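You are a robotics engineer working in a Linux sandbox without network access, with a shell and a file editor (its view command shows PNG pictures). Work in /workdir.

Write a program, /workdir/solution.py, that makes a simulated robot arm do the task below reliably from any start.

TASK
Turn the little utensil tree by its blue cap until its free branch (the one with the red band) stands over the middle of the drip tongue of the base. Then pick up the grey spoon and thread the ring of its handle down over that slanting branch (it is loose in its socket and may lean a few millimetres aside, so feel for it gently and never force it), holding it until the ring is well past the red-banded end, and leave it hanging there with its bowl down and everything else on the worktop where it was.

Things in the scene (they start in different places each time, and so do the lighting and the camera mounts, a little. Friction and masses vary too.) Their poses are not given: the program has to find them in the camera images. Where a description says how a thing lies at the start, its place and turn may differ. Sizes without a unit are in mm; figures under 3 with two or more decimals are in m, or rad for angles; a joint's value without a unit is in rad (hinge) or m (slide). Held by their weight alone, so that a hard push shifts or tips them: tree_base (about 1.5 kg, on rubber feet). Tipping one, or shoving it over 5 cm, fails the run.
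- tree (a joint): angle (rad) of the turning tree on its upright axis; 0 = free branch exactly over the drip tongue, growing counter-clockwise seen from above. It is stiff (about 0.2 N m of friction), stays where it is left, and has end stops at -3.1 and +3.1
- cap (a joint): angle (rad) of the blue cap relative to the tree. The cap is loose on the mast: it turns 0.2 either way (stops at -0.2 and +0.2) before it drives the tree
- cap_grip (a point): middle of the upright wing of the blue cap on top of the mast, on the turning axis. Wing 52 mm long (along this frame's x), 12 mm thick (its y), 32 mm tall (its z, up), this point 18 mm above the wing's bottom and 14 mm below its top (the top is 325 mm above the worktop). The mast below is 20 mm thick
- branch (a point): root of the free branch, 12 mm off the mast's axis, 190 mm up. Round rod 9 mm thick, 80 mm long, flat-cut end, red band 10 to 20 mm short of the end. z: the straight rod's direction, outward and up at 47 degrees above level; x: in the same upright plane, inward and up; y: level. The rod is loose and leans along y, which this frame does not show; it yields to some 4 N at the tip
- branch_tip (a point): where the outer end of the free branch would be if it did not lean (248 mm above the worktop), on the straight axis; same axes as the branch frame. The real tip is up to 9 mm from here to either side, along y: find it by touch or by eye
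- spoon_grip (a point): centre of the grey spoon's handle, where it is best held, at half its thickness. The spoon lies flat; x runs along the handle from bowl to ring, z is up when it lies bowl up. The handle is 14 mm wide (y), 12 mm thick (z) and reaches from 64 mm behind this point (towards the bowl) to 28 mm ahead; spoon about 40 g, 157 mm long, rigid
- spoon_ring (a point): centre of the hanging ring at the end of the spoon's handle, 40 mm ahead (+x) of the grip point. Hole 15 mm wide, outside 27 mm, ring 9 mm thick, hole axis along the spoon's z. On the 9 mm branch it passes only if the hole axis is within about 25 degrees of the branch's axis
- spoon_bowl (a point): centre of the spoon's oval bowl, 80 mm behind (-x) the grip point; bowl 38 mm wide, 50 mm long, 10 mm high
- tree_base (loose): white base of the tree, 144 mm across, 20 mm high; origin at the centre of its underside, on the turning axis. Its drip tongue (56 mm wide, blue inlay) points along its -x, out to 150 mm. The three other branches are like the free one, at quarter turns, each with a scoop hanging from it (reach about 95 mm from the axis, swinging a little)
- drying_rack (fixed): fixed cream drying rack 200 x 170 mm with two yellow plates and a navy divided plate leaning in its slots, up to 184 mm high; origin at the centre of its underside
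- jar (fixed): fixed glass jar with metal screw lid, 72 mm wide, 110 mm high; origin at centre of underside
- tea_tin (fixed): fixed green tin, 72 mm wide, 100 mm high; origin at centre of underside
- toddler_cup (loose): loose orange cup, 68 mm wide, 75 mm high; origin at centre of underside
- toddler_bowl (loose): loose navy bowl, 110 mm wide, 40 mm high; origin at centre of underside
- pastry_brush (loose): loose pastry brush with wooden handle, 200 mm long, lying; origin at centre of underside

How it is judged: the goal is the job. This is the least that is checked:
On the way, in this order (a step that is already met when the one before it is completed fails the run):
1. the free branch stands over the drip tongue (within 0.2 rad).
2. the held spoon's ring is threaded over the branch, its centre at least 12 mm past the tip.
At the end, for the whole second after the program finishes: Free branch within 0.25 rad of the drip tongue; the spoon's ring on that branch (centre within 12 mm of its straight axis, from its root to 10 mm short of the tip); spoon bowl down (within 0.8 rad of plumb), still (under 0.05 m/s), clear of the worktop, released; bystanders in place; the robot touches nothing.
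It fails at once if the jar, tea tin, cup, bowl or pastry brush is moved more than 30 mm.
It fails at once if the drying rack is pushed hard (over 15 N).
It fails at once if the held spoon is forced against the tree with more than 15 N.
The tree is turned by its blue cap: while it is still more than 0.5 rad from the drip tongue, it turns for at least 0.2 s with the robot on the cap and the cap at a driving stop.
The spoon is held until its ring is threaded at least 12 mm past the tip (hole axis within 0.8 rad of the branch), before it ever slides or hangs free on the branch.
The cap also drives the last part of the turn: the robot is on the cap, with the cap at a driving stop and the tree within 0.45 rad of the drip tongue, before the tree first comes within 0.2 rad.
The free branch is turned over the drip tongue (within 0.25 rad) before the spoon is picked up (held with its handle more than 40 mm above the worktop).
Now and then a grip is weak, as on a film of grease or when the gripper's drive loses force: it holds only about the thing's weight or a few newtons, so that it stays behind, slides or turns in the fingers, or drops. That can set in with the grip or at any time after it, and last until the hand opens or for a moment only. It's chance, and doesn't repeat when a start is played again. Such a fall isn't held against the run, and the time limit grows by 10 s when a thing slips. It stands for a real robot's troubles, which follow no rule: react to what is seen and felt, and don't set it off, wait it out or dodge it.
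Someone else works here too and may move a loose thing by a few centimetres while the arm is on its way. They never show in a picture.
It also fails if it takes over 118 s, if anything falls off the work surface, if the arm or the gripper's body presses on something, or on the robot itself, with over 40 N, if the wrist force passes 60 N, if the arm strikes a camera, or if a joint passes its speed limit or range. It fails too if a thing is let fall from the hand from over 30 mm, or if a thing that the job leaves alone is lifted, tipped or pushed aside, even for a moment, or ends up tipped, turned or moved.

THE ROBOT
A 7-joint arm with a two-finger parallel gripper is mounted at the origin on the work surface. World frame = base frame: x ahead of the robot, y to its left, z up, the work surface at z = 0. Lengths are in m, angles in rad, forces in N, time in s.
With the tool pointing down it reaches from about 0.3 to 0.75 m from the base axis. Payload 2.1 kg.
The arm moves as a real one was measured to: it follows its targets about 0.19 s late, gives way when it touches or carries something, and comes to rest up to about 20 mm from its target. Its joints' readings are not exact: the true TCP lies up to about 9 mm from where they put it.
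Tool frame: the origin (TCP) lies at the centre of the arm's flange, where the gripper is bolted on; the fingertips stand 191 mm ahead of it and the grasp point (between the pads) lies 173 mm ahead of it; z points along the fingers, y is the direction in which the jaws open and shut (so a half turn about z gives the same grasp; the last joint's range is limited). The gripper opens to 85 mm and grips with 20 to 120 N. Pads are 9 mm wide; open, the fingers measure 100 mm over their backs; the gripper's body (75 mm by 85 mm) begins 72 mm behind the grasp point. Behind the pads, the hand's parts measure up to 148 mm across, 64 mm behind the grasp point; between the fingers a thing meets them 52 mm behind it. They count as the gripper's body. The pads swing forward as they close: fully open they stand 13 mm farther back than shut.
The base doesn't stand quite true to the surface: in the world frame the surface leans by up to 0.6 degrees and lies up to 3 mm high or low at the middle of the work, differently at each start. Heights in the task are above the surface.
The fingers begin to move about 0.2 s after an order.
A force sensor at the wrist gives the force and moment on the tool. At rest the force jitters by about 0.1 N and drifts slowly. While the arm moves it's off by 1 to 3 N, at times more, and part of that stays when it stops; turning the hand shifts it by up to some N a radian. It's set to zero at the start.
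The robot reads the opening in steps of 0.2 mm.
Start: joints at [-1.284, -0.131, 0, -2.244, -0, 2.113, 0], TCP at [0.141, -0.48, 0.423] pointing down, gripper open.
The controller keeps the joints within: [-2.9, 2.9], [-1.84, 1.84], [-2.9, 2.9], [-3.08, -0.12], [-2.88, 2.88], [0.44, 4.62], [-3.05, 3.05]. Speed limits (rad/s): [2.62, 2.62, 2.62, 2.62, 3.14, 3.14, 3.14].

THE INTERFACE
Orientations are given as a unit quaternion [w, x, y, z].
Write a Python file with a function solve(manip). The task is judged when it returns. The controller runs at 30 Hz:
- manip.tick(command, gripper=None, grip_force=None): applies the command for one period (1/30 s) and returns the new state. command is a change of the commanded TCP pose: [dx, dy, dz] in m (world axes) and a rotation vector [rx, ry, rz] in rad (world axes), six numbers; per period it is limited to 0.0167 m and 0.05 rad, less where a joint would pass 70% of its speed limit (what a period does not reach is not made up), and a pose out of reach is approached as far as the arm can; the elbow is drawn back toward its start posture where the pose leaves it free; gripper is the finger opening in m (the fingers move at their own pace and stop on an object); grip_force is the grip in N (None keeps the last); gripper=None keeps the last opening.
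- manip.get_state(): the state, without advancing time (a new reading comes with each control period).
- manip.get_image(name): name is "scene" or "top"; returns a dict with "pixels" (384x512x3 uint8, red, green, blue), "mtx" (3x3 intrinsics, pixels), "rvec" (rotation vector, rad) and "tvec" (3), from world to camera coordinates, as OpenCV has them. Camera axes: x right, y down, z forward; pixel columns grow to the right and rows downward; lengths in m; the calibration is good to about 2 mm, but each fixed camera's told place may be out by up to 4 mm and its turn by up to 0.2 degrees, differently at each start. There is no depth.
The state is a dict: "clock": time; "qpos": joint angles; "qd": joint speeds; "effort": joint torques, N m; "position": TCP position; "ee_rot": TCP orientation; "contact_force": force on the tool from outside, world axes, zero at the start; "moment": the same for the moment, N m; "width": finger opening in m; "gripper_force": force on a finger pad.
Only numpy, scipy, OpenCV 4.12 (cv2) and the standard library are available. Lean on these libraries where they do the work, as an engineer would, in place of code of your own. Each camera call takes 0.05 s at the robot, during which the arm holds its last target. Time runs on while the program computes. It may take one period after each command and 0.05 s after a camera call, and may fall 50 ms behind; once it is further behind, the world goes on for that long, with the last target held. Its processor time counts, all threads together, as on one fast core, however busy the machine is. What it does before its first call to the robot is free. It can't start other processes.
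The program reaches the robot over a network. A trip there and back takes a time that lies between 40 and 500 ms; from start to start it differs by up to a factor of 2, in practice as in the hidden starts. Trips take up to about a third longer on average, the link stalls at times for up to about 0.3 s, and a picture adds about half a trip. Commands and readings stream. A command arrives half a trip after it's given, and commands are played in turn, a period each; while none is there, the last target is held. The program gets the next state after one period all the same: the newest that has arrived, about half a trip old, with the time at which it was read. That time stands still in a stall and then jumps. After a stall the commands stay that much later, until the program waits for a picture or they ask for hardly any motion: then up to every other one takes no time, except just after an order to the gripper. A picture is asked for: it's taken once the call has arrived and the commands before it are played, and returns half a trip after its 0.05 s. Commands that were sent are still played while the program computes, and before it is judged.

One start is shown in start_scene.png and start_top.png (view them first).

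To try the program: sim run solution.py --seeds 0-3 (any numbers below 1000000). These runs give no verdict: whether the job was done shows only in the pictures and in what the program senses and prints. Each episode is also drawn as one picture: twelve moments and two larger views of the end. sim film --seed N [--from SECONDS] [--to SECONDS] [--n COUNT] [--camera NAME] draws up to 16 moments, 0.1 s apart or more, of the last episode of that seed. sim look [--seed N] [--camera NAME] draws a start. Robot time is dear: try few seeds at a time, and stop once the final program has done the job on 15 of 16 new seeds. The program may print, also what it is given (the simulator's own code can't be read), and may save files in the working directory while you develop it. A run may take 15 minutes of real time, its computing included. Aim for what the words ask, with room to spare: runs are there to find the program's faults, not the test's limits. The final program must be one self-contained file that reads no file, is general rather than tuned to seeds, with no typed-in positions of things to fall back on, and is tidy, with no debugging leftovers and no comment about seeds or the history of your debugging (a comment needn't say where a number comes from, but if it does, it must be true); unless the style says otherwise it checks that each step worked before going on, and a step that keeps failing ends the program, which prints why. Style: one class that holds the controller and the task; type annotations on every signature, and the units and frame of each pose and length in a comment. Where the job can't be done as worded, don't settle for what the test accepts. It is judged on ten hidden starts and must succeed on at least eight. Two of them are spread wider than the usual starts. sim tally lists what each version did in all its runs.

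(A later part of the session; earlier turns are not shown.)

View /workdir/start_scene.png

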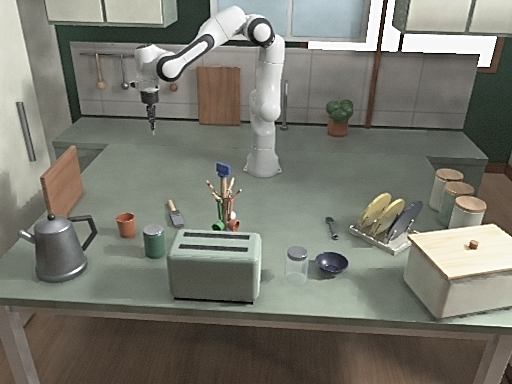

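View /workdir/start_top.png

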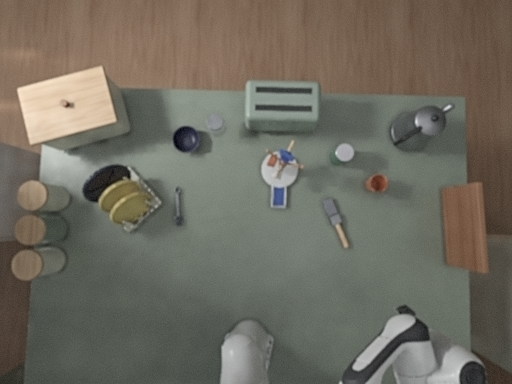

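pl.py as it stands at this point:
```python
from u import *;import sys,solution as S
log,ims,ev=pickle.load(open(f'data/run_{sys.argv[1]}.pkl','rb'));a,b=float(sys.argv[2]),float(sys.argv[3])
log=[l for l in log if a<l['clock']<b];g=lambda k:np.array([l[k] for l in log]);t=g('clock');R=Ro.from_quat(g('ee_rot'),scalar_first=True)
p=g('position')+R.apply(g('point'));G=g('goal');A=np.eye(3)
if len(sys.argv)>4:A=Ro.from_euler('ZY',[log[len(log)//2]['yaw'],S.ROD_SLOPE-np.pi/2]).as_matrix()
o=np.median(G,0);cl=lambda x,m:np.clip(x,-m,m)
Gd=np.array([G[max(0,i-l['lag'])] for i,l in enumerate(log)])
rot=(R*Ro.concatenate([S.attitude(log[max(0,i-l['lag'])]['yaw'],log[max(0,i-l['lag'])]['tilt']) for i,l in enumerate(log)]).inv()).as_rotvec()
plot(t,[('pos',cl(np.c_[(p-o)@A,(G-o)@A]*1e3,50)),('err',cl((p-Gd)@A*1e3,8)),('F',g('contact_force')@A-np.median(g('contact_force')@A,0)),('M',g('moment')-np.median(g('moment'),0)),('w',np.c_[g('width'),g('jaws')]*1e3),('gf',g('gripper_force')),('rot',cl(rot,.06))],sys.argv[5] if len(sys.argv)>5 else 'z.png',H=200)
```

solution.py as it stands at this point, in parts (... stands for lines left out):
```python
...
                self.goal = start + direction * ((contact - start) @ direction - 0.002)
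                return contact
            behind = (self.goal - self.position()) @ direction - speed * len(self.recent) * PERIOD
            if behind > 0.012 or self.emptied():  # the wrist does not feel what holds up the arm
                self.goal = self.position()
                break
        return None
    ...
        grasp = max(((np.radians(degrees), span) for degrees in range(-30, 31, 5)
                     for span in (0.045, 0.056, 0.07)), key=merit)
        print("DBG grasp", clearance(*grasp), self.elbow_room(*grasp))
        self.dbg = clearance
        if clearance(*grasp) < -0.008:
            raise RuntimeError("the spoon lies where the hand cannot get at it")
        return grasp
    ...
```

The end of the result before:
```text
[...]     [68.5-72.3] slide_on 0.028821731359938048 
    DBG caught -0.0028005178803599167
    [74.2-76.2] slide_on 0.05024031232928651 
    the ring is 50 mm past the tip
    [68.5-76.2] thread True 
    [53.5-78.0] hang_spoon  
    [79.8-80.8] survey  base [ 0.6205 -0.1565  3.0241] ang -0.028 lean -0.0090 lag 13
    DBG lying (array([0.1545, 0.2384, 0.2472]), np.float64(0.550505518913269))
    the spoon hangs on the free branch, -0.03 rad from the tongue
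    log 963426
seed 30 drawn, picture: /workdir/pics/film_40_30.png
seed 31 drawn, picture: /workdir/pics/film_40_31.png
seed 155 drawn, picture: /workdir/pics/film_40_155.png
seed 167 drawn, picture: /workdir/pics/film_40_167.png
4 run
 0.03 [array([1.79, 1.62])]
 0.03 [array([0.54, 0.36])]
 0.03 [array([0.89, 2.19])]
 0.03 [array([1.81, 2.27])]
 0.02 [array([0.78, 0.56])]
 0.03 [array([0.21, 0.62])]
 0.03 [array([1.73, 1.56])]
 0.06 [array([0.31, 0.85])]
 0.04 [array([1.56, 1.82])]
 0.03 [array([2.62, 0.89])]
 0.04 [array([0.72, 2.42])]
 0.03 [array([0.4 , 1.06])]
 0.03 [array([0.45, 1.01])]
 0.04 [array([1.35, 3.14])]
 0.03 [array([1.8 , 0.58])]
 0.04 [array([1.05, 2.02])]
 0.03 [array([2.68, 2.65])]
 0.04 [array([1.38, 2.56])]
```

```bash
cd /workdir; python3 pl.py 5430 37 54
```

View /workdir/z.png

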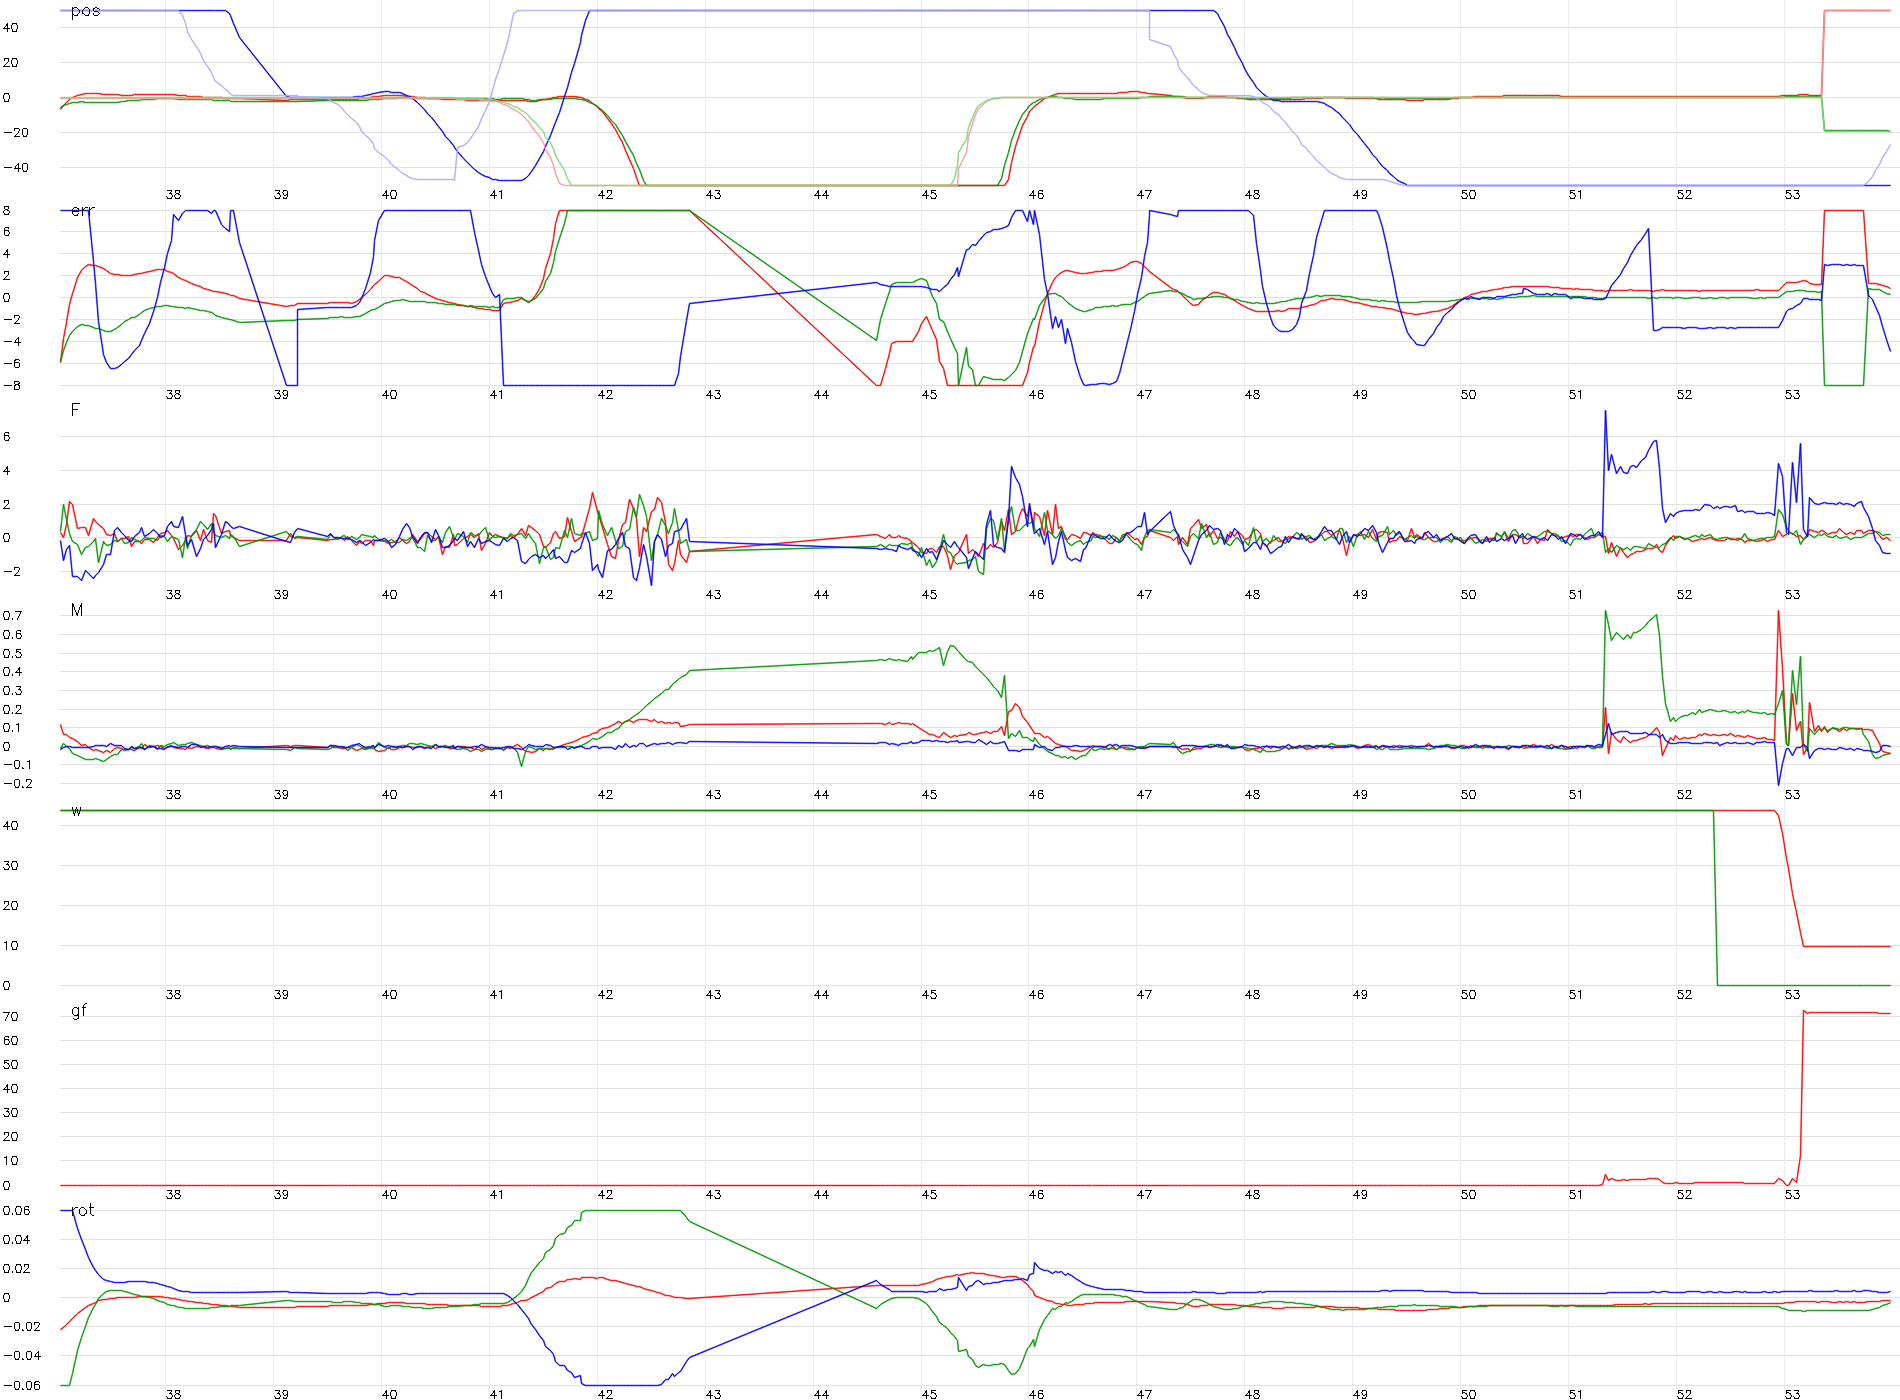

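```bash
cd /workdir; cat > ed.py <<'E'
exec(open('ed1.py').read())
rep('''            if behind > 0.012 or self.emptied():  # the wrist does not feel what holds up the arm
''','''            held_up = tick * PERIOD > 1.0 and behind > 0.012  # by something the wrist cannot feel
            if held_up or self.emptied():
''')
s=re.sub(r' *print\("DBG.*\n','',s);rep('        self.dbg = clearance\n','')
open('solution.py','w').write(s)
E
python3 ed.py; sed -n '1,60p;290,$p' solution.py; awk 'length>100' solution.py | wc -l
```

```bash
cd /workdir; sed -n '60,290p' solution.py
```

```text
"""Turn the utensil tree by its cap, then hang the grey spoon on the free branch.

The cameras find things to within about a centimetre; touch does the rest.
Units are m, rad, N and s throughout. Frames:
  world  the robot's base frame, z up
  tool   origin at the flange, z along the fingers, y across the jaws
  spoon  origin at its grip point, x from bowl to ring, z up when it lies flat
A flat pose is (x, y, yaw) in the world frame. The hand's attitude is (yaw, tilt): yaw is the
world heading of the tool's x, and tilt swings the fingers from straight down towards it.
"""
from __future__ import annotations

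from collections import deque
from typing import Any, Callable, Sequence

import cv2
import numpy as np
from scipy import ndimage, optimize
from scipy.interpolate import BPoly
from scipy.spatial import cKDTree
from scipy.spatial.transform import Rotation

Array = np.ndarray
View = dict[str, Array]  # "camera": 3x4 world-to-pixel matrix; the rest: colour channels

UP = np.array([0.0, 0.0, 1.0])  # world
PERIOD, TIME_LIMIT = 1 / 30, 118.0  # s
REGRIP_TIME = 40.0  # s to lay the spoon down, grip it afresh and thread it

# Arm: modified Denavit-Hartenberg rows (a in m, d in m, alpha in rad) and an impedance model.
LINKS = ((0, 0.333, 0), (0, 0, -np.pi / 2), (0, 0.316, np.pi / 2), (0.0825, 0, np.pi / 2),
         (-0.0825, 0.384, -np.pi / 2), (0, 0, np.pi / 2), (0.088, 0.107, np.pi / 2))
JOINT_STIFFNESS = np.diag([40.0, 30, 50, 25, 35, 25, 10])  # N m / rad
TOOL_STIFFNESS = np.diag([400.0, 400, 400, 15, 15, 15])  # N / m, N m / rad
JOINT_FRICTION = np.array([0.92, 0.98, 0.76, 0.95, 0.78, 0.67, 0.5])  # N m
ELBOW_PULL = 0.5 * np.array([0, 1, 1, 1, 1, 1, 0])  # 1 / s, towards the start posture
HAND_MOMENT = 1.38  # N m, of the hand's weight about the flange when it is held level
WRIST_TURN = 2.85  # rad, usable range of the last joint to either side
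ELBOW_LIMIT, ELBOW_MARGIN = -3.08, 0.03  # rad
TRIM_LIMIT = np.repeat([0.04, 0.2], 3)  # m, rad
FINGERTIPS = np.array([0.0, 0.0, 0.191])  # m, tool frame
# The hand (tool frame) and the wrist (sixth link's frame) as balls: x, y, z and radius, m.
HAND_BALLS = np.array(
    [[0, side * y, z, radius] for side in (-1, 1) for y, z, radius in
     ((0.024, 0.18, 0.008), (0.026, 0.15, 0.014), (0.045, 0.11, 0.022), (0.04, 0.08, 0.025))]
    + [[0, 0, z, 0.046] for z in (0.06, 0.02, -0.02, -0.06, -0.1, -0.14)]
    + [[0.055, 0.03, -0.03, 0.024], [0.03, 0.055, -0.03, 0.024]])
WRIST_BALLS = np.array([[0.045, 0, 0, 0.055]] + [[0, 0, z, 0.06] for z in (0.01, -0.03, -0.08)])

# Tree, in m: heights above the worktop, radii from the turning axis.
WING_LENGTH, WING_THICKNESS, CAP_TOP = 0.052, 0.012, 0.325
CAP_PLAY = 0.2  # rad
CAP_JAWS = 0.044  # m, opening with which the fingers go over the wing
ROOT_RADIUS, ROOT_HEIGHT, ROD_LENGTH, ROD_RADIUS = 0.012, 0.190, 0.080, 0.0045
ROD_SLOPE = np.radians(47)  # rad above level

# Spoon, in m, spoon frame.
RING_X, RING_OUTER, RING_HOLE = 0.040, 0.0135, 0.0075
HANDLE_WIDTH, HANDLE_THICKNESS = 0.014, 0.012
MOST_ASKEW = 0.11  # rad between the ring's axis and the branch that threading may start with
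    guesses = []
    for yaw in np.arange(0, 2 * np.pi, np.pi / 24):
        points = place([0.45, 0.0, yaw], gx, gy, height)
        misfit = cv2.matchTemplate(sample(top, "spoon", points), shape, cv2.TM_SQDIFF,
                                   mask=near.astype(np.float32))
        origins = points[row:row + misfit.shape[0], column:column + misfit.shape[1], :2]
        misfit[abs(np.linalg.norm(origins, axis=-1) - 0.52) > 0.28] = np.inf
        best = np.unravel_index(misfit.argmin(), misfit.shape)
        guesses.append((misfit[best], np.r_[origins[best], yaw]))

    def score(pose: Array) -> float:
        """The outline must match, and must not be faint."""
        seen = sample(top, "spoon", place(pose, x[near], y[near], height))
        strength = seen @ shape[near] / (shape[near] @ shape[near])
        return likeness(seen, shape[near]) * float(np.clip(strength / 0.6, 0, 1))

    guesses.sort(key=lambda guess: guess[0])
    return max((maximise(score, pose, [0.003, 0.003, 0.05]) for _, pose in guesses[:5]),
               key=lambda fit: fit[1])


def find_hanging_bowl(top: View, branch: Sequence[float]) -> Array | None:
    """Where (m, world) a marked view shows the spoon's bowl below a branch (flat pose)."""
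    out, aside = np.meshgrid(np.arange(0.02, 0.12, 0.002), np.arange(-0.05, 0.051, 0.002))
    points = place(branch, out, aside, 0.09)
    bowl = ndimage.gaussian_filter(sample(top, "spoon", points), (3.0, 1.5))
    weight = np.clip(bowl - 0.7 * bowl.max(), 0, None)
    return np.tensordot(weight, points) / weight.sum() if bowl.max() > 0.45 else None


def find_free_spot(top: View, near: Array) -> Array:
    """A roomy spot of bare worktop (m, world) within easy reach, close to a point (m, world)."""
    x, y = np.meshgrid(np.arange(0.2, 0.75, 0.005), np.arange(-0.5, 0.5, 0.005))
    points = place([0, 0, 0], x, y, 0.0)
    bare = abs(sample(top, "grey", points) - worktop_colour(top, "grey")) < 0.035
    room = 0.005 * ndimage.distance_transform_edt(bare | (x < 0.32))
    merit = np.minimum(room, 0.16) - 0.1 * np.hypot(x - near[0], y - near[1])
    merit[(abs(np.hypot(x, y) - 0.48) > 0.07) | (x < 0.4)] = -np.inf
    return points[np.unravel_index(merit.argmax(), merit.shape)]


def find_plates(top: View, scene: View, near: Array) -> Array:
    """World points (m) around a place (m, world) that look yellow to both cameras."""
    span = np.arange(-0.24, 0.241, 0.012)
    points = place([*near[:2], 0], *np.meshgrid(span, span, np.arange(0.03, 0.185, 0.012)))
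    points = points.reshape(-1, 3)
    yellow = [(sample(view, "yellow", points) > 0.3) & (sample(view, "red", points) < 0.15)
              for view in (top, scene)]
    return points[yellow[0] & yellow[1]]


# ---------------------------------------------------------------- robot and task

class SpoonHanger:
    """Steers one point of the hand (fingertips or spoon ring) and carries out the task with it."""

    def __init__(self, manip: Any) -> None:
        self.manip = manip
        self.state = manip.get_state()
        self.loads = deque([np.zeros(6)] * 10, 10)  # wrist force (N) and moment (N m), world
        self.jaws, self.grip = 0.085, 20.0  # m, N
        # Reference: the steered point (m, tool frame), its goal (m, world), the hand's attitude.
        self.point = FINGERTIPS
        self.goal = self.position()
        self.yaw, self.tilt = self.hand_yaw(0.0), 0.0
        # Flange poses (m, rotation; world): last sent, last wanted, and the recent references.
        self.sent = self.wanted = (np.array(self.state["position"]), self.turn())
        self.recent = deque([self.sent] * 15, 15)
        self.press = 0.0  # N, with which the hand bears down
        self.trim = np.zeros(6)  # integral correction, m and rad, world
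        self.home = self.posture = np.array(self.state["qpos"])  # rad; the joint targets, modelled
        self.sliding = np.zeros(7)  # each joint's direction of travel, -1 to 1
        self.elbow_lag = np.zeros(7)  # rad, by which friction holds the elbow's free swing back
        # What is known of the scene. Flat poses are as the top camera sees them.
        self.top: View = {}
        self.scene: View = {}
        self.base = np.zeros(3)  # flat pose; yaw is the tongue's heading
        self.cap = np.zeros(2)  # m, world x and y
        self.branch, self.lean = 0.0, 0.0  # rad, world heading; m
        self.offset = np.zeros(3)  # m, world: where the arm feels things minus where they are seen
        self.cap_felt = False
        self.spoon = np.zeros(3)  # flat pose at which the spoon last lay
        self.empty: View | None = None  # the top view without the spoon
        self.hanging_tilt = 0.0  # rad, the hand's tilt that lines the ring up with the branch
        self.fit_to_hang = False  # whether the arm can reach the branch with the present grasp
        self.slant = 0.0  # rad, lean of the hand towards the ring, relative to the spoon's z

    # ------------------------------------------------------------ control

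    def turn(self) -> Rotation:
        """Measured tool-to-world rotation."""
        return Rotation.from_quat(self.state["ee_rot"], scalar_first=True)

    def position(self) -> Array:
        """Measured place of the steered point (m, world)."""
        return self.state["position"] + self.turn().apply(self.point)

    def hand_yaw(self, near: float) -> float:
        """Measured yaw (rad), in the turn closest to `near`."""
        x, y, _ = self.turn().apply([1, 0, 0])
        return near + wrap(np.arctan2(y, x) - near)

    def joint_speed(self) -> float:
        """Speed (rad/s) of the fastest joint."""
        return float(np.max(np.abs(self.state["qd"])))

    def load(self, readings: int) -> Array:
        """Mean of the latest wrist forces (N) and moments (N m), world."""
        return np.mean(list(self.loads)[-readings:], axis=0)

    def push(self, resting: Array) -> Array:
        """Force on the steered point (N, world) since a resting load.

        Across the hand it is taken from the moment, which is far steadier than the force.
        """
        change = self.load(2) - resting
        lever = self.turn().apply(self.point)
        return (lever * (change[:3] @ lever) + np.cross(change[3:], lever)) / (lever @ lever)

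    def steer(self, point: Array) -> None:
        """Steer another point (m, tool frame) from now on, without moving."""
        self.goal = self.goal + attitude(self.yaw, self.tilt).apply(point - self.point)
        self.point = point

    def lead(self, twist: Array) -> Array:
        """How far (m and rad, world) the command must lead to overcome the joints' friction and
        to bear down, when the wanted flange pose changes by a twist (m and rad, world)."""
        reversal = 0.0005  # rad of travel in which a joint's friction builds up
        jac = jacobian(link_frames(self.posture))
        inverse, free = np.linalg.pinv(jac, 1e-2), np.linalg.svd(jac)[2][-1]
        travel = inverse @ twist + PERIOD * free * (free @ (ELBOW_PULL * (self.home - self.posture)))
        self.posture = self.posture + travel
        if np.linalg.norm(twist) < 1e-3:
            self.posture += 0.01 * (self.state["qpos"] - self.posture)
        compliance = np.linalg.inv(JOINT_STIFFNESS + jac.T @ TOOL_STIFFNESS @ jac)

        # The elbow's free swing cannot be led: it lags until its stiffness balances the friction.
        def sliding(slip: float) -> Array:
            return np.clip(self.sliding + (travel - slip * free) / reversal, -1, 1)

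        lag = free @ self.elbow_lag
        slip = optimize.brentq(
            lambda slip: lag + slip - free @ compliance @ (JOINT_FRICTION * sliding(slip)), -1, 1,
            xtol=1e-7)
        self.sliding, self.elbow_lag = sliding(slip), (lag + slip) * free
        return jac @ compliance @ (JOINT_FRICTION * self.sliding - self.press * jac[2])

    def step(self, correct: bool = True) -> None:
        """One period: command the reference, plus integral correction, plus the friction lead."""
        turn = attitude(self.yaw, self.tilt)
        due_flange, due_turn = self.recent[0]
        self.recent.append((self.goal - turn.apply(self.point), turn))
        if correct:
            due = due_flange + due_turn.apply(self.point)
            askew = (due_turn * self.turn().inv()).as_rotvec()
            error = np.r_[due - self.position(), askew - np.clip(askew, -0.02, 0.02)]
            # Lag is no error: the correction fades out while the reference or the arm is fast.
            travel = (np.linalg.norm(self.goal - due) + 0.2 * (turn * due_turn.inv()).magnitude()
                      + 0.2 * max(self.joint_speed() - 0.05, 0.0))
            self.trim = np.clip(self.trim + 1.1 * PERIOD * error / (1 + (travel / 0.02) ** 2),
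                                -TRIM_LIMIT, TRIM_LIMIT)
        turn = Rotation.from_rotvec(self.trim[3:]) * turn
        flange = self.goal + self.trim[:3] - turn.apply(self.point)
        lead = self.lead(
            np.r_[flange - self.wanted[0], (turn * self.wanted[1].inv()).as_rotvec()])
        self.wanted = (flange, turn)
        command = np.r_[flange + lead[:3] - self.sent[0],
                        (Rotation.from_rotvec(lead[3:]) * turn * self.sent[1].inv()).as_rotvec()]
        command /= max(1.0, np.linalg.norm(command[:3]) / 0.016, np.linalg.norm(command[3:]) / 0.048)
        self.sent = (self.sent[0] + command[:3], Rotation.from_rotvec(command[3:]) * self.sent[1])
        self.state = self.manip.tick(command, self.jaws, self.grip)
        weight = HAND_MOMENT * np.cross(self.turn().apply(UP), -UP)
        self.loads.append(np.r_[self.state["contact_force"], self.state["moment"] - weight])

    def wait(self, seconds: float, correct: bool = True) -> None:
        """Hold the reference."""
        for _ in range(round(seconds / PERIOD)):
            self.step(correct)

    def settle(self, tolerance: float, patience: float) -> None:
        """Let the arm stop, then give it some time (s) to come within a tolerance (m) of the goal."""
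        self.wait(len(self.recent) * PERIOD)
        for _ in range(20):
            if self.joint_speed() > 0.1:
                self.step()
        for _ in range(round(patience / PERIOD)):
            if np.linalg.norm(self.goal - self.position()) > tolerance:
                self.step()

    def move(self, goal: Array, speed: float, yaw: float | None = None, tilt: float | None = None,
             via: Sequence[Array] = (), guard: float = np.inf,
             resting: Array | None = None) -> bool:
        """Go to a goal (m, world) at a mean speed (m/s) on a Bezier curve drawn towards `via`.

        Stops and returns False if what it holds is lost, or at a push of more than `guard` (N)
        beyond the `resting` load, which is by default the present one.
        """
        curve = BPoly(np.array([self.goal, *via, goal])[:, None], [0, 1])
        path = curve(np.linspace(0, 1, 60))
        length = np.r_[0, np.cumsum(np.linalg.norm(np.diff(path, axis=0), axis=1) + 1e-9)]
        start = np.array([self.yaw, self.tilt])
        swing = np.array([self.yaw if yaw is None else yaw, self.tilt if tilt is None else tilt]) - start
        seconds = max(length[-1] / speed, np.linalg.norm(swing) / 0.9, 0.2)
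        resting = self.load(10) if resting is None else resting
        for time in np.linspace(0, 1, int(seconds / PERIOD) + 2)[1:]:
            share = time * time * (3 - 2 * time)
            self.goal = curve(np.interp(share * length[-1], length, np.linspace(0, 1, 60)))
            self.yaw, self.tilt = start + share * swing
            self.step()
            if np.linalg.norm(self.push(resting)) > guard:
                self.goal = self.position()
                return False
            if self.emptied():
                return False
        return True

    def touch(self, goal: Array, speed: float, threshold: float) -> Array | None:
< truncated lines 278-509 >
    def elbow_room(self, slant: float, span: float) -> float:
        """How far (rad) the elbow stays off its limit at the branch, with the hand at a slant (rad)
        to the spoon and gripping it a span (m) from the ring."""
        tip, yaw, (inward, _, outward) = self.rod()
        fingertips = tip + 0.02 * outward - (0.03 + span) * inward
        return posture_for(fingertips, yaw, np.pi / 2 - ROD_SLOPE - slant, self.home)[3] - ELBOW_LIMIT

    @staticmethod
    def can_hang(slant: float, room: float) -> bool:
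        """Whether a grasp with this slant (rad) and elbow room (rad) will do at the branch.

        The ring passes a little askew too, and each rad of that gains about a rad of room.
        """
        return slant > -0.1 and ELBOW_MARGIN - room < MOST_ASKEW

    def plan_grasp(self) -> tuple[float, float]:
        """Choose the hand's slant (rad) and the span (m) from the ring at which to grip.

        Slanting keeps the elbow off its limit at a near tree, but first of all the hand and wrist
        must stay clear of the tree and the plates on their way down to the spoon.
        """
        crown = [rod_points([*self.cap, self.branch + quarter], np.linspace(0, ROD_LENGTH + 0.004, 9))
                 for quarter in np.arange(4) * np.pi / 2]
        angle, height = np.meshgrid(np.arange(0, 2 * np.pi, 0.3), np.arange(0.02, CAP_TOP, 0.015))
        radius = np.select([height < 0.03, height < 0.12, height < 0.2, height < 0.27],
                           [0.068, 0.06, 0.04, 0.01], 0.024)  # base, scoops, handles, mast; cap
        trunk = place(self.base, radius * np.cos(angle), radius * np.sin(angle), height)
        obstacles = cKDTree(np.vstack([*crown, trunk.reshape(-1, 3),
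                                       find_plates(self.top, self.scene, self.spoon)]))
        radii = np.r_[HAND_BALLS[:, 3], WRIST_BALLS[:, 3]]

        def clearance(slant: float, span: float) -> float:
            grip = place(self.spoon, RING_X - span, 0.0, 0.0)
            frames = link_frames(posture_for(grip, self.spoon[2], -slant, self.home))
            centres = np.vstack([balls[:, :3] @ frame[:3, :3].T + frame[:3, 3] for balls, frame
                                 in ((HAND_BALLS, frames[6]), (WRIST_BALLS, frames[5]))])
            descent = centres + np.arange(0, 0.25, 0.015)[:, None, None] * UP
            return float(np.min(obstacles.query(descent)[0] - radii))

        def merit(grasp: tuple[float, float]) -> float:
            slant, span = grasp
            gap, room = clearance(slant, span), self.elbow_room(slant, span)
            reach = 0.1 * min(room, 0.1) if self.can_hang(slant, room) else -0.03
            return (min(gap, 0.03) + 8 * min(gap, 0.008) + reach
                    - 0.01 * abs(slant - np.radians(15)) - 0.1 * abs(span - 0.056))

        grasp = max(((np.radians(degrees), span) for degrees in range(-30, 31, 5)
                     for span in (0.045, 0.056, 0.07)), key=merit)
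        if clearance(*grasp) < -0.008:
            raise RuntimeError("the spoon lies where the hand cannot get at it")
        return grasp

    def pick_spoon(self) -> bool:
        """One go at gripping the spoon. On success its ring is the steered point."""
        spoon, quality = find_spoon(mark_spoon(self.top, self.empty))
        if quality < 0.62:
            print("the spoon cannot be seen")
            return False
        lay_still = np.linalg.norm(spoon[:2] - self.spoon[:2]) < 0.003
        self.spoon = spoon
        self.slant, span = self.plan_grasp()
        room = self.elbow_room(self.slant, span)
        self.fit_to_hang = self.can_hang(self.slant, room)
        self.hanging_tilt = np.pi / 2 - ROD_SLOPE - self.slant - max(ELBOW_MARGIN - room, 0.0)
        ahead = np.arctan2(spoon[1], spoon[0])
        yaw = ahead + np.clip(wrap(spoon[2] - ahead), -WRIST_TURN - 0.1, WRIST_TURN + 0.1)
        offset = self.offset * [0.7, 0.7, 1]  # the errors at the cap carry over only in part
        grip = place(spoon, RING_X - span, 0.0, 0.0) + offset
        self.jaws, self.grip = SPOON_JAWS, 20
        high = np.r_[grip[:2], CAP_TOP + 0.04]
        self.move(grip + 0.2 * UP, 0.25, yaw, -self.slant, via=[high, high])
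        self.wait(0.3)
        if not self.move(grip + 0.07 * UP, 0.1, guard=5.0):
            print("the way to the spoon is blocked")
            return False
        x, y, _, near = spoon_template()
        if not lay_still and self.has_moved("grey", place(spoon, x[near], y[near], 0.006)):
            print("the spoon was moved")
            return False
        self.wait(0.3)
        if not self.move(grip + 0.022 * UP, 0.05, guard=3.0):
            print("the way to the spoon is blocked")
            return False
        self.wait(0.3)
        bottom = self.touch(grip - 0.018 * UP, 0.016, 2.0)
        if bottom is None:
            print("the fingers did not reach the worktop")
            return False
        self.goal = np.r_[grip[:2], bottom[2] + 0.003]
        self.settle(0.0012, 0.6)
        self.close_jaws()
        if self.holding() and self.state["gripper_force"] < 35:
            print("the grip is weak; gripping again")
            self.open_jaws(0.024)
            self.close_jaws()
        if not self.holding():
            print("the jaws did not close on the handle")
            self.open_jaws(SPOON_JAWS)
            return False
        # The lower corner of a fingertip touched, while the open pads stood a little way back.
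        offset[2] = bottom[2] + 0.0015 - 0.0045 * abs(np.sin(self.slant))
        if self.empty is None:
            self.empty = without_spoon(self.top, spoon)
        ring = place(spoon, RING_X, 0.0, HANDLE_THICKNESS / 2) + offset
        self.steer(self.turn().inv().apply(ring - self.state["position"]) * [1, 0, 1])
        return True

    def lay_down(self) -> None:
        """Put the spoon on bare worktop, however it now sits in the fingers, and let it go."""
        spot = find_free_spot(self.top, self.goal) + self.offset
        yaw = np.arctan2(spot[1], spot[0])
        self.steer(FINGERTIPS)
        start = spot - 0.03 * heading(yaw)
        level = max(self.goal[2], 0.2)
        self.move(start + 0.12 * UP, 0.18, yaw, -self.slant,
                  via=[np.r_[self.goal[:2], level], np.r_[start[:2], level]])
        self.settle(0.005, 0.3)
        self.wait(0.2)
        contact = self.touch(start - 0.015 * UP, 0.035, 2.5)
        if contact is not None and contact[2] - spot[2] > 0.015 and self.holding():
            # It hangs bowl down: ease the grip and let it pivot flat about the bowl's tip.
            self.jaws, height, length = HANDLE_WIDTH - 0.001, contact[2] - spot[2], 0.095
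            ahead = heading(yaw) * (length - np.sqrt(max(length ** 2 - height ** 2, 0.0)))
            self.move(start + ahead + 0.01 * UP, 0.04, via=[self.goal + 0.8 * ahead], guard=10.0)
        self.open_jaws(SPOON_JAWS)

    # ------------------------------------------------------------ hanging the spoon

    def carry(self) -> bool:
        """Lift the ring and bring it round the tree to just below the free branch's end."""
        tip, yaw, (inward, sideways, outward) = self.rod()
        stand_off = tip + 0.02 * outward - 0.03 * inward
        aside = (self.goal - stand_off) @ sideways
        lifted = np.r_[self.goal[:2], stand_off[2] + 0.02]
        corner = stand_off + sideways * aside + 0.03 * outward
        arrived = self.move(stand_off, 0.16, yaw, self.hanging_tilt,
                            via=[lifted, lifted, corner, corner])
        self.wait(0.2)
        return arrived and self.holding()

    def feel_rod(self, side: float) -> Array | None:
        """Touch the branch with the outside of the ring, from below and from one side (+1 or -1).

        Returns the place of its tip (m, world). Ends with the ring lined up just off the tip.
        """
        tip, _, (inward, sideways, outward) = self.rod()
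        apart = RING_OUTER + ROD_RADIUS  # m between the centres at a touch
        level = tip - 0.014 * outward
        self.move(tip + 0.02 * outward - 0.03 * inward, 0.05)
        self.wait(0.3)
        if not self.move(level - (apart + 0.011) * inward, 0.035, guard=2.0):
            return None
        self.settle(0.003, 0.4)
        resting = self.load(10)
        below = self.touch(level - (apart - 0.016) * inward, 0.008, 0.6)
        if below is None:
            return None
        centre = level + inward * ((below - level) @ inward + apart)
        start = centre + side * (apart + 0.011) * sideways
        under = self.goal - 0.008 * inward
        self.move(under, 0.04)
        self.wait(0.3)
        if not self.move(start, 0.04, via=[under + start - centre] * 2, guard=3.5, resting=resting):
            return None
        self.settle(0.003, 0.4)
        beside = self.touch(centre + side * (apart - 0.013) * sideways, 0.008, 0.6)
        if beside is None:
            return None
        plane = np.array([inward, sideways])
        touches = (np.array([below, beside]) - centre) @ plane.T
        fit = optimize.least_squares(
            lambda rod: 1000 * (np.linalg.norm(touches - rod, axis=1) - apart), np.zeros(2))
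        tip = centre + fit.x @ plane + 0.014 * outward
        self.move(self.goal + 0.003 * side * sideways + 0.03 * outward, 0.045)
        self.wait(0.3)
        # If the branch is still in the way here, the spoon has turned in the fingers.
        if not self.move(tip + 0.016 * outward, 0.03, guard=2.5, resting=resting):
            return None
        self.settle(0.0015, 1.2)
        return tip if np.linalg.norm(self.push(resting)) < 1.5 else None

    def slide_on(self, tip: Array, depth: float, speed: float, dip: float = 0.0) -> float:
        """Slide the ring along the branch to a depth (m) past its tip (m, world), giving way to
        side forces, while the bowl dips by an angle (rad). Returns the depth reached (m)."""
        _, _, (_, _, outward) = self.rod()
        resting, tilt = self.load(10), self.tilt
        distance = depth - (tip - self.goal) @ outward
        ticks = max(int(distance / speed / PERIOD), 1)
        for tick in range(ticks + len(self.recent)):
            push = self.push(resting)
            along = push @ outward
            across = push - along * outward
            if along > 2.0 or np.linalg.norm(across) > 4 or not self.holding():
                self.goal = self.goal + outward * ((self.position() - self.goal) @ outward + 0.002)
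                break
            if tick < ticks:
                self.goal = self.goal - outward * distance / ticks
                self.tilt = tilt + dip * (tick + 1) / ticks
            self.give_way(across)
            self.step()
        return float((tip - self.position()) @ outward)

    def thread(self, tip: Array) -> bool:
        """One go at threading the ring well down the branch whose tip (m, world) was felt."""
        _, _, (inward, _, outward) = self.rod()
        if self.slide_on(tip, 0.028, 0.013) < 0.022:
            return False
        # Only a threaded ring cannot be drawn away from the branch.
        caught = self.touch(self.goal - 0.009 * inward, 0.008, 0.6)
        if caught is None:
            return False
        self.goal = self.goal + inward * ((caught - self.goal) @ inward + RING_HOLE - ROD_RADIUS)
        self.wait(0.9)
        depth = self.slide_on(tip, 0.056, 0.018, np.radians(12))
        print(f"the ring is {1000 * depth:.0f} mm past the tip")
        return depth > 0.03

    def withdraw(self, distance: float, speed: float, tilt: float) -> None:
        """Back away parallel to the branch by a distance (m) at a speed (m/s), to a tilt (rad)."""
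        _, _, (_, _, outward) = self.rod()
        self.move(self.goal + distance * outward, speed, tilt=tilt)

    def hang_spoon(self) -> None:
        """Take the gripped spoon to the branch. Ends with the hand empty: the spoon is threaded
        and let go, or it was lost, or it is laid down to be gripped afresh."""
        if self.carry() and self.tree_has_moved():
            print("the tree was moved")
            ring = self.point
            self.stand_back()
            self.survey()
            self.steer(ring)
            self.carry()
        tip, _, (_, _, outward) = self.rod()
        tilt = self.tilt
        for side in (1.0, -1.0):
            if not self.holding():
                break
            felt = self.feel_rod(side)
            if felt is not None and self.thread(felt):
                self.open_jaws(SPOON_JAWS)
                self.steer(FINGERTIPS)
                self.withdraw(0.08, 0.09, min(tilt, 0.2))
                return
            print("the ring did not go onto the branch")
            if self.emptied():
                self.jaws = 0.02
            self.withdraw(max(0.025 - (self.goal - tip) @ outward, 0.0), 0.035, tilt)
            # A second go with the same grip must not use up the time that a fresh grip needs.
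            if felt is None or REGRIP_TIME < TIME_LIMIT - self.state["clock"] < REGRIP_TIME + 18:
                break
        if self.holding():
            print("laying the spoon down to grip it afresh")
            self.withdraw(0.045, 0.06, tilt)
            self.lay_down()
        else:
            print("the spoon slipped out of the fingers")
            self.jaws = SPOON_JAWS

    def hangs(self) -> bool:
        """Whether the spoon is seen on the free branch and not on the worktop; if so, wait until
        it stops swinging."""
        if find_spoon(mark_spoon(self.top, self.empty))[1] > 0.75:
            return False
        branch = [*self.cap, self.branch]
        bowls = [find_hanging_bowl(mark_spoon(self.top, self.empty), branch)]
        while bowls[-1] is not None and len(bowls) < 12 and self.state["clock"] < TIME_LIMIT - 3:
            bowls.append(find_hanging_bowl(mark_spoon(self.picture("top"), self.empty), branch))
            if bowls[-1] is not None and len(bowls) > 2 and np.ptp(bowls[-3:], axis=0).max() < 0.002:
                break
        return bowls[-1] is not None

    def run(self) -> None:
        """The whole task."""
        self.survey()
        self.turn_tree()
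        for _ in range(5):
            if abs(self.tree_angle()) > 0.16:
                self.turn_tree()
            gripped = self.pick_spoon()
            if gripped and self.fit_to_hang:
                self.hang_spoon()
            elif gripped:
                print("moving the spoon into the open to grip it afresh")
                self.lay_down()
            self.stand_back()
            self.survey()
            if gripped and self.hangs():
                print(f"the spoon hangs on the free branch, {self.tree_angle():+.2f} rad from the tongue")
                return
        raise RuntimeError("the spoon could not be hung on the branch")


def solve(manip: Any) -> None:
    """Entry point."""
    try:
        SpoonHanger(manip).run()
    except RuntimeError as reason:
        print(f"stopped: {reason}")
9
```

```text
MOST_ASKEW = 0.11  # rad between the ring's axis and the branch that threading may start with
SPOON_JAWS = 0.044  # m, opening with which the fingers go over the handle and let go of it


# ---------------------------------------------------------------- geometry

def wrap(angle: float) -> float:
    """The same angle in [-pi, pi), rad."""
    return (angle + np.pi) % (2 * np.pi) - np.pi


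def heading(angle: float) -> Array:
    """Level unit vector, world frame."""
    return np.array([np.cos(angle), np.sin(angle), 0.0])


def attitude(yaw: float, tilt: float) -> Rotation:
    """Tool-to-world rotation."""
    return Rotation.from_euler("ZYX", [yaw, -tilt, np.pi])


def place(pose: Sequence[float], x: Array, y: Array, z: Array | float) -> Array:
    """World points (m) from points (m) in the frame of a flat pose."""
    c, s = np.cos(pose[2]), np.sin(pose[2])
    return np.stack(np.broadcast_arrays(pose[0] + c * x - s * y, pose[1] + s * x + c * y, z), -1)


def rod_points(pose: Sequence[float], along: Array | float, aside: Array | float = 0.0) -> Array:
    """World points (m) `along` (m) a branch from its root and `aside` (m) of it, counter-clockwise.

    The flat pose holds the tree's axis and the heading of the branch.
    """
    return place(pose, ROOT_RADIUS + along * np.cos(ROD_SLOPE), aside,
                 ROOT_HEIGHT + along * np.sin(ROD_SLOPE))


def link_frames(joints: Array) -> Array:
    """The seven links' 4x4 poses (m, world); the last is the tool frame."""
    frames = [np.eye(4)]
    for (a, d, alpha), q in zip(LINKS, joints):
        c, s, ca, sa = np.cos(q), np.sin(q), np.cos(alpha), np.sin(alpha)
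        frames.append(frames[-1] @ [[c, -s, 0, a], [s * ca, c * ca, -sa, -d * sa],
                                    [s * sa, c * sa, ca, d * ca], [0, 0, 0, 1]])
    return np.array(frames[1:])


def jacobian(frames: Array) -> Array:
    """Flange twist (m and rad, world) per rad of each joint, from the links' poses."""
    axes, origins = frames[:, :3, 2], frames[:, :3, 3]
    return np.vstack([np.cross(axes, origins[-1] - origins).T, axes.T])


def posture_for(fingertips: Array, yaw: float, tilt: float, home: Array) -> Array:
    """Joint angles (rad) that put the fingertips at a place (m, world) in an attitude (rad), with
    the elbow drawn towards the `home` posture. Joint limits are ignored."""
    turn = attitude(yaw, tilt)
    flange = fingertips - turn.apply(FINGERTIPS)
    ahead = np.arctan2(flange[1], flange[0])
    joints = np.r_[ahead, home[1:6], wrap(ahead - yaw)]
    for _ in range(10):
        frames = link_frames(joints)
        jac, pull = jacobian(frames), ELBOW_PULL * (home - joints)
        error = np.r_[flange - frames[-1, :3, 3],
                      cv2.Rodrigues(turn.as_matrix() @ frames[-1, :3, :3].T)[0].ravel()]
        joints = joints + pull + np.linalg.pinv(jac, 1e-2) @ (0.8 * error - jac @ pull)
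    return joints


# ---------------------------------------------------------------- vision

def make_view(image: dict[str, Any]) -> View:
    """Log colour ratios, which shadows hardly change, and the camera matrix."""
    r, g, b = np.moveaxis(np.log(image["pixels"].astype(np.float32) + 5), 2, 0)
    turn = cv2.Rodrigues(np.asarray(image["rvec"], float))[0]
    return {"camera": image["mtx"] @ np.c_[turn, np.ravel(image["tvec"])],
            "light": (r + g + b) / 3, "red": r - g, "blue": b - np.maximum(r, g),
            "green": g - np.maximum(r, b), "yellow": np.minimum(r, g) - b,
            "grey": 0.4 * r + 0.6 * b - g}


def project(view: View, points: Array) -> Array:
    """Pixels (column, row) of world points (m)."""
    rays = points @ view["camera"][:, :3].T + view["camera"][:, 3]
    return rays[..., :2] / rays[..., 2:]


def sample(view: View, channel: str, points: Array) -> Array:
    """A channel's values where world points (m) appear."""
    return ndimage.map_coordinates(view[channel], np.moveaxis(project(view, points), -1, 0)[::-1],
                                   order=1, mode="nearest")


def lift(view: View, pixels: Array, height: float) -> Array:
    """World x, y (m) of pixels (column, row) that show something at a height (m)."""
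    camera = view["camera"]
    plane = np.c_[camera[:, :2], camera[:, 2] * height + camera[:, 3]]
    return cv2.perspectiveTransform(pixels[None].astype(float), np.linalg.inv(plane))[0]


def likeness(a: Array, b: Array) -> float:
    """Normalised correlation."""
    a, b = a - a.mean(), b - b.mean()
    return float(np.sum(a * b) / np.sqrt(np.sum(a * a) * np.sum(b * b) + 1e-12))


def maximise(score: Callable[[Array], float], start: Sequence[float],
             steps: Sequence[float]) -> tuple[Array, float]:
    """The local maximum of a score near a start, and its value."""
    n = len(start)
    best = optimize.minimize(
        lambda u: -score(start + u * steps), np.zeros(n), method="Nelder-Mead",
        options={"initial_simplex": np.eye(n + 1, n, -1), "xatol": 0.03, "fatol": 1e-3})
    return start + best.x * steps, -best.fun


def find_base(top: View) -> Array | None:
    """Flat pose of the tree's base, with the tongue's heading as its yaw."""
    x, y = np.meshgrid(np.arange(-0.087, 0.165, 0.003), np.arange(-0.087, 0.088, 0.003))
    radius = np.hypot(x, y)
    inlay = (radius > 0.072) & (abs(x - 0.072) < 0.072) & (abs(y) < 0.021)
    white = ((radius < 0.072) | ((abs(x - 0.075) < 0.075) & (abs(y) < 0.028))) & ~inlay
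    inlay, white = (ndimage.gaussian_filter(1.0 * part, 1.2) for part in (inlay, white))
    tongue = (x > 0.06) & (abs(y) < 0.04)
    rim = (abs(radius - 0.072) < 0.012) & ~tongue

    def score(pose: Array) -> float:
        """The blue inlay, its white border and the round rim must all fit."""
        flat, raised = place(pose, x[tongue], y[tongue], 0.008), place(pose, x[rim], y[rim], 0.02)
        return (likeness(sample(top, "blue", flat), inlay[tongue])
                + likeness(sample(top, "light", flat), white[tongue])
                + likeness(sample(top, "light", raised), white[rim])) / 3

    fits = []
    labels, _ = ndimage.label((top["blue"] > 0.17) & (top["light"] > 3.9))
    for label in np.flatnonzero(np.bincount(labels.ravel()) > 60)[1:]:
        spot = lift(top, np.argwhere(labels == label)[:, ::-1], 0.008).mean(0)
        for half_turn in np.arange(0, 2 * np.pi, 0.05).reshape(2, -1):
            poses = [np.r_[spot - 0.108 * heading(yaw)[:2], yaw] for yaw in half_turn]
            fits.append(maximise(score, max(poses, key=score), [0.004, 0.004, 0.05]))
    pose, quality = max(fits, key=lambda fit: fit[1], default=(None, 0.0))
    return pose if quality > 0.55 else None


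def find_cap(top: View, base: Array) -> Array:
    """World x, y (m) of the cap's middle; the worktop's lean puts it a little off the base's."""
    x, y = np.meshgrid(*[np.arange(-0.04, 0.041, 0.002)] * 2)
    points = place(base, x, y, CAP_TOP - 0.017)
    blue = sample(top, "blue", points)
    weight = np.clip(blue / blue.max(), 0.15, 0.6) - 0.15
    return np.tensordot(weight, points[..., :2]) / weight.sum()


def find_branch(top: View, cap: Array) -> tuple[float, float]:
    """World heading (rad) of the free branch's socket, and its tip's lean (m, counter-clockwise).

    `cap` is the world x, y (m) of the tree's axis.
    """
    along = np.linspace(0.04, 0.078, 10)  # m from the root
    out, height = np.meshgrid([0.035, 0.045, 0.055], [0.07, 0.08, 0.09])  # m, the scoops' bowls

    def ridge(pose: Array, lean: float = 0.0) -> float:
        """How much redder than its surroundings a branch at this flat pose is."""
        aside = lean * along / ROD_LENGTH + np.array([[0.0], [-0.009], [0.009]])
        rod, left, right = sample(top, "red", rod_points(pose, along, aside))
        return float(np.clip(rod - (left + right) / 2, -0.1, 0.08).mean())

    def crown(fit: Array) -> float:
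        """All four branches, for the axis' x and y, the free one's heading and its lean."""
        fixed = sum(ridge(fit[:3] + [0, 0, quarter * np.pi / 2]) for quarter in (1, 2, 3))
        stray = np.sum((fit[:2] - cap) ** 2) / 0.003 ** 2
        return fixed + ridge(fit[:3], fit[3]) - 0.006 * stray - 0.002 * (fit[3] / 0.009) ** 2

    def marks(free: float) -> float:
        """The free branch has the red band, the orange scoop opposite and the green one beside it.
        The cap may hide any one of them."""
        band = sample(top, "red", rod_points([*cap, free], 0.065, np.linspace(-0.008, 0.008, 7)))
        green = sample(top, "green", place([*cap, free + np.pi / 2], out, 0, height))
        orange = sample(top, "red", place([*cap, free + np.pi], out, 0, height))
        return (0.5 * max(band.max(), 0.0) + np.clip(orange - 0.05, 0, 0.2).mean()
                + 2 * np.clip(green - 0.03, 0, 0.1).mean())

    free = max(np.arange(0, 2 * np.pi, 0.05), key=lambda a: crown(np.r_[cap, a, 0]) + marks(a))
    fit, _ = maximise(crown, np.r_[cap, free, 0.0], [0.002, 0.002, 0.05, 0.004])
    return float(fit[2]), float(np.clip(fit[3], -0.009, 0.009))


def spoon_template() -> tuple[Array, Array, Array, Array]:
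    """x and y (m, spoon frame, every 4 mm), the spoon's blurred outline and a mask around it."""
    x, y = np.meshgrid(np.arange(-120, 69) * 0.001, np.arange(-32, 33) * 0.001)
    ring = np.hypot(x - RING_X, y)
    shape = (((abs(y) <= HANDLE_WIDTH / 2) & (x > -0.064) & (x < 0.03))
             | ((ring < RING_OUTER) & (ring > RING_HOLE))
             | (np.hypot((x + 0.08) / 0.025, y / 0.019) < 1))
    blurred = ndimage.gaussian_filter(shape.astype(np.float32), 5)
    near = ndimage.distance_transform_edt(~shape) < 14
    return x[::4, ::4], y[::4, ::4], blurred[::4, ::4].copy(), near[::4, ::4]


def worktop_colour(top: View, channel: str) -> float:
    """A channel's usual value on the worktop within the arm's reach."""
    x, y = np.meshgrid(np.linspace(0.3, 0.7, 30), np.linspace(-0.35, 0.35, 30))
    return float(np.median(sample(top, channel, place([0, 0, 0], x, y, 0.0))))


def mark_spoon(top: View, empty: View | None) -> View:
    """Add the channel "spoon": how far (0 to 1) each pixel has gone to the spoon's grey from its
    colour in a view without the spoon, or else from the worktop's."""
    along, span = 0.0, 0.0
    for channel, weight, grey in (("grey", 1.0, 0.075), ("red", 0.5, 0.03), ("light", 0.08, -0.2)):
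        worktop = worktop_colour(top, channel)
        behind = worktop if empty is None else cv2.GaussianBlur(empty[channel], (0, 0), 0.5)
        along = along + weight ** 2 * (top[channel] - behind) * (worktop + grey - behind)
        span = span + weight ** 2 * (worktop + grey - behind) ** 2
    return dict(top, spoon=np.clip(along / np.maximum(span, 0.002), -0.3, 1.3).astype(np.float32))


def without_spoon(top: View, spoon: Array) -> View:
    """The view with the worktop's colour painted over the spoon at a flat pose."""
    x, y, _, near = spoon_template()
    outline = cv2.convexHull(project(top, place(spoon, x[near], y[near], 0.0)).round().astype(np.int32))
    return {channel: cv2.fillConvexPoly(top[channel].copy(), outline, worktop_colour(top, channel))
            for channel in ("grey", "red", "light")}


def find_spoon(top: View) -> tuple[Array, float]:
    """Flat pose of the lying spoon in a marked view, and how well it fits (up to 1)."""
    x, y, shape, near = spoon_template()
    height = HANDLE_THICKNESS / 2
    gx, gy = np.meshgrid(*[np.arange(-120, 121) * 0.004] * 2)  # m, about the middle of the reach
    row, column = np.argwhere((x == 0) & (y == 0))[0]
    guesses = []
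```

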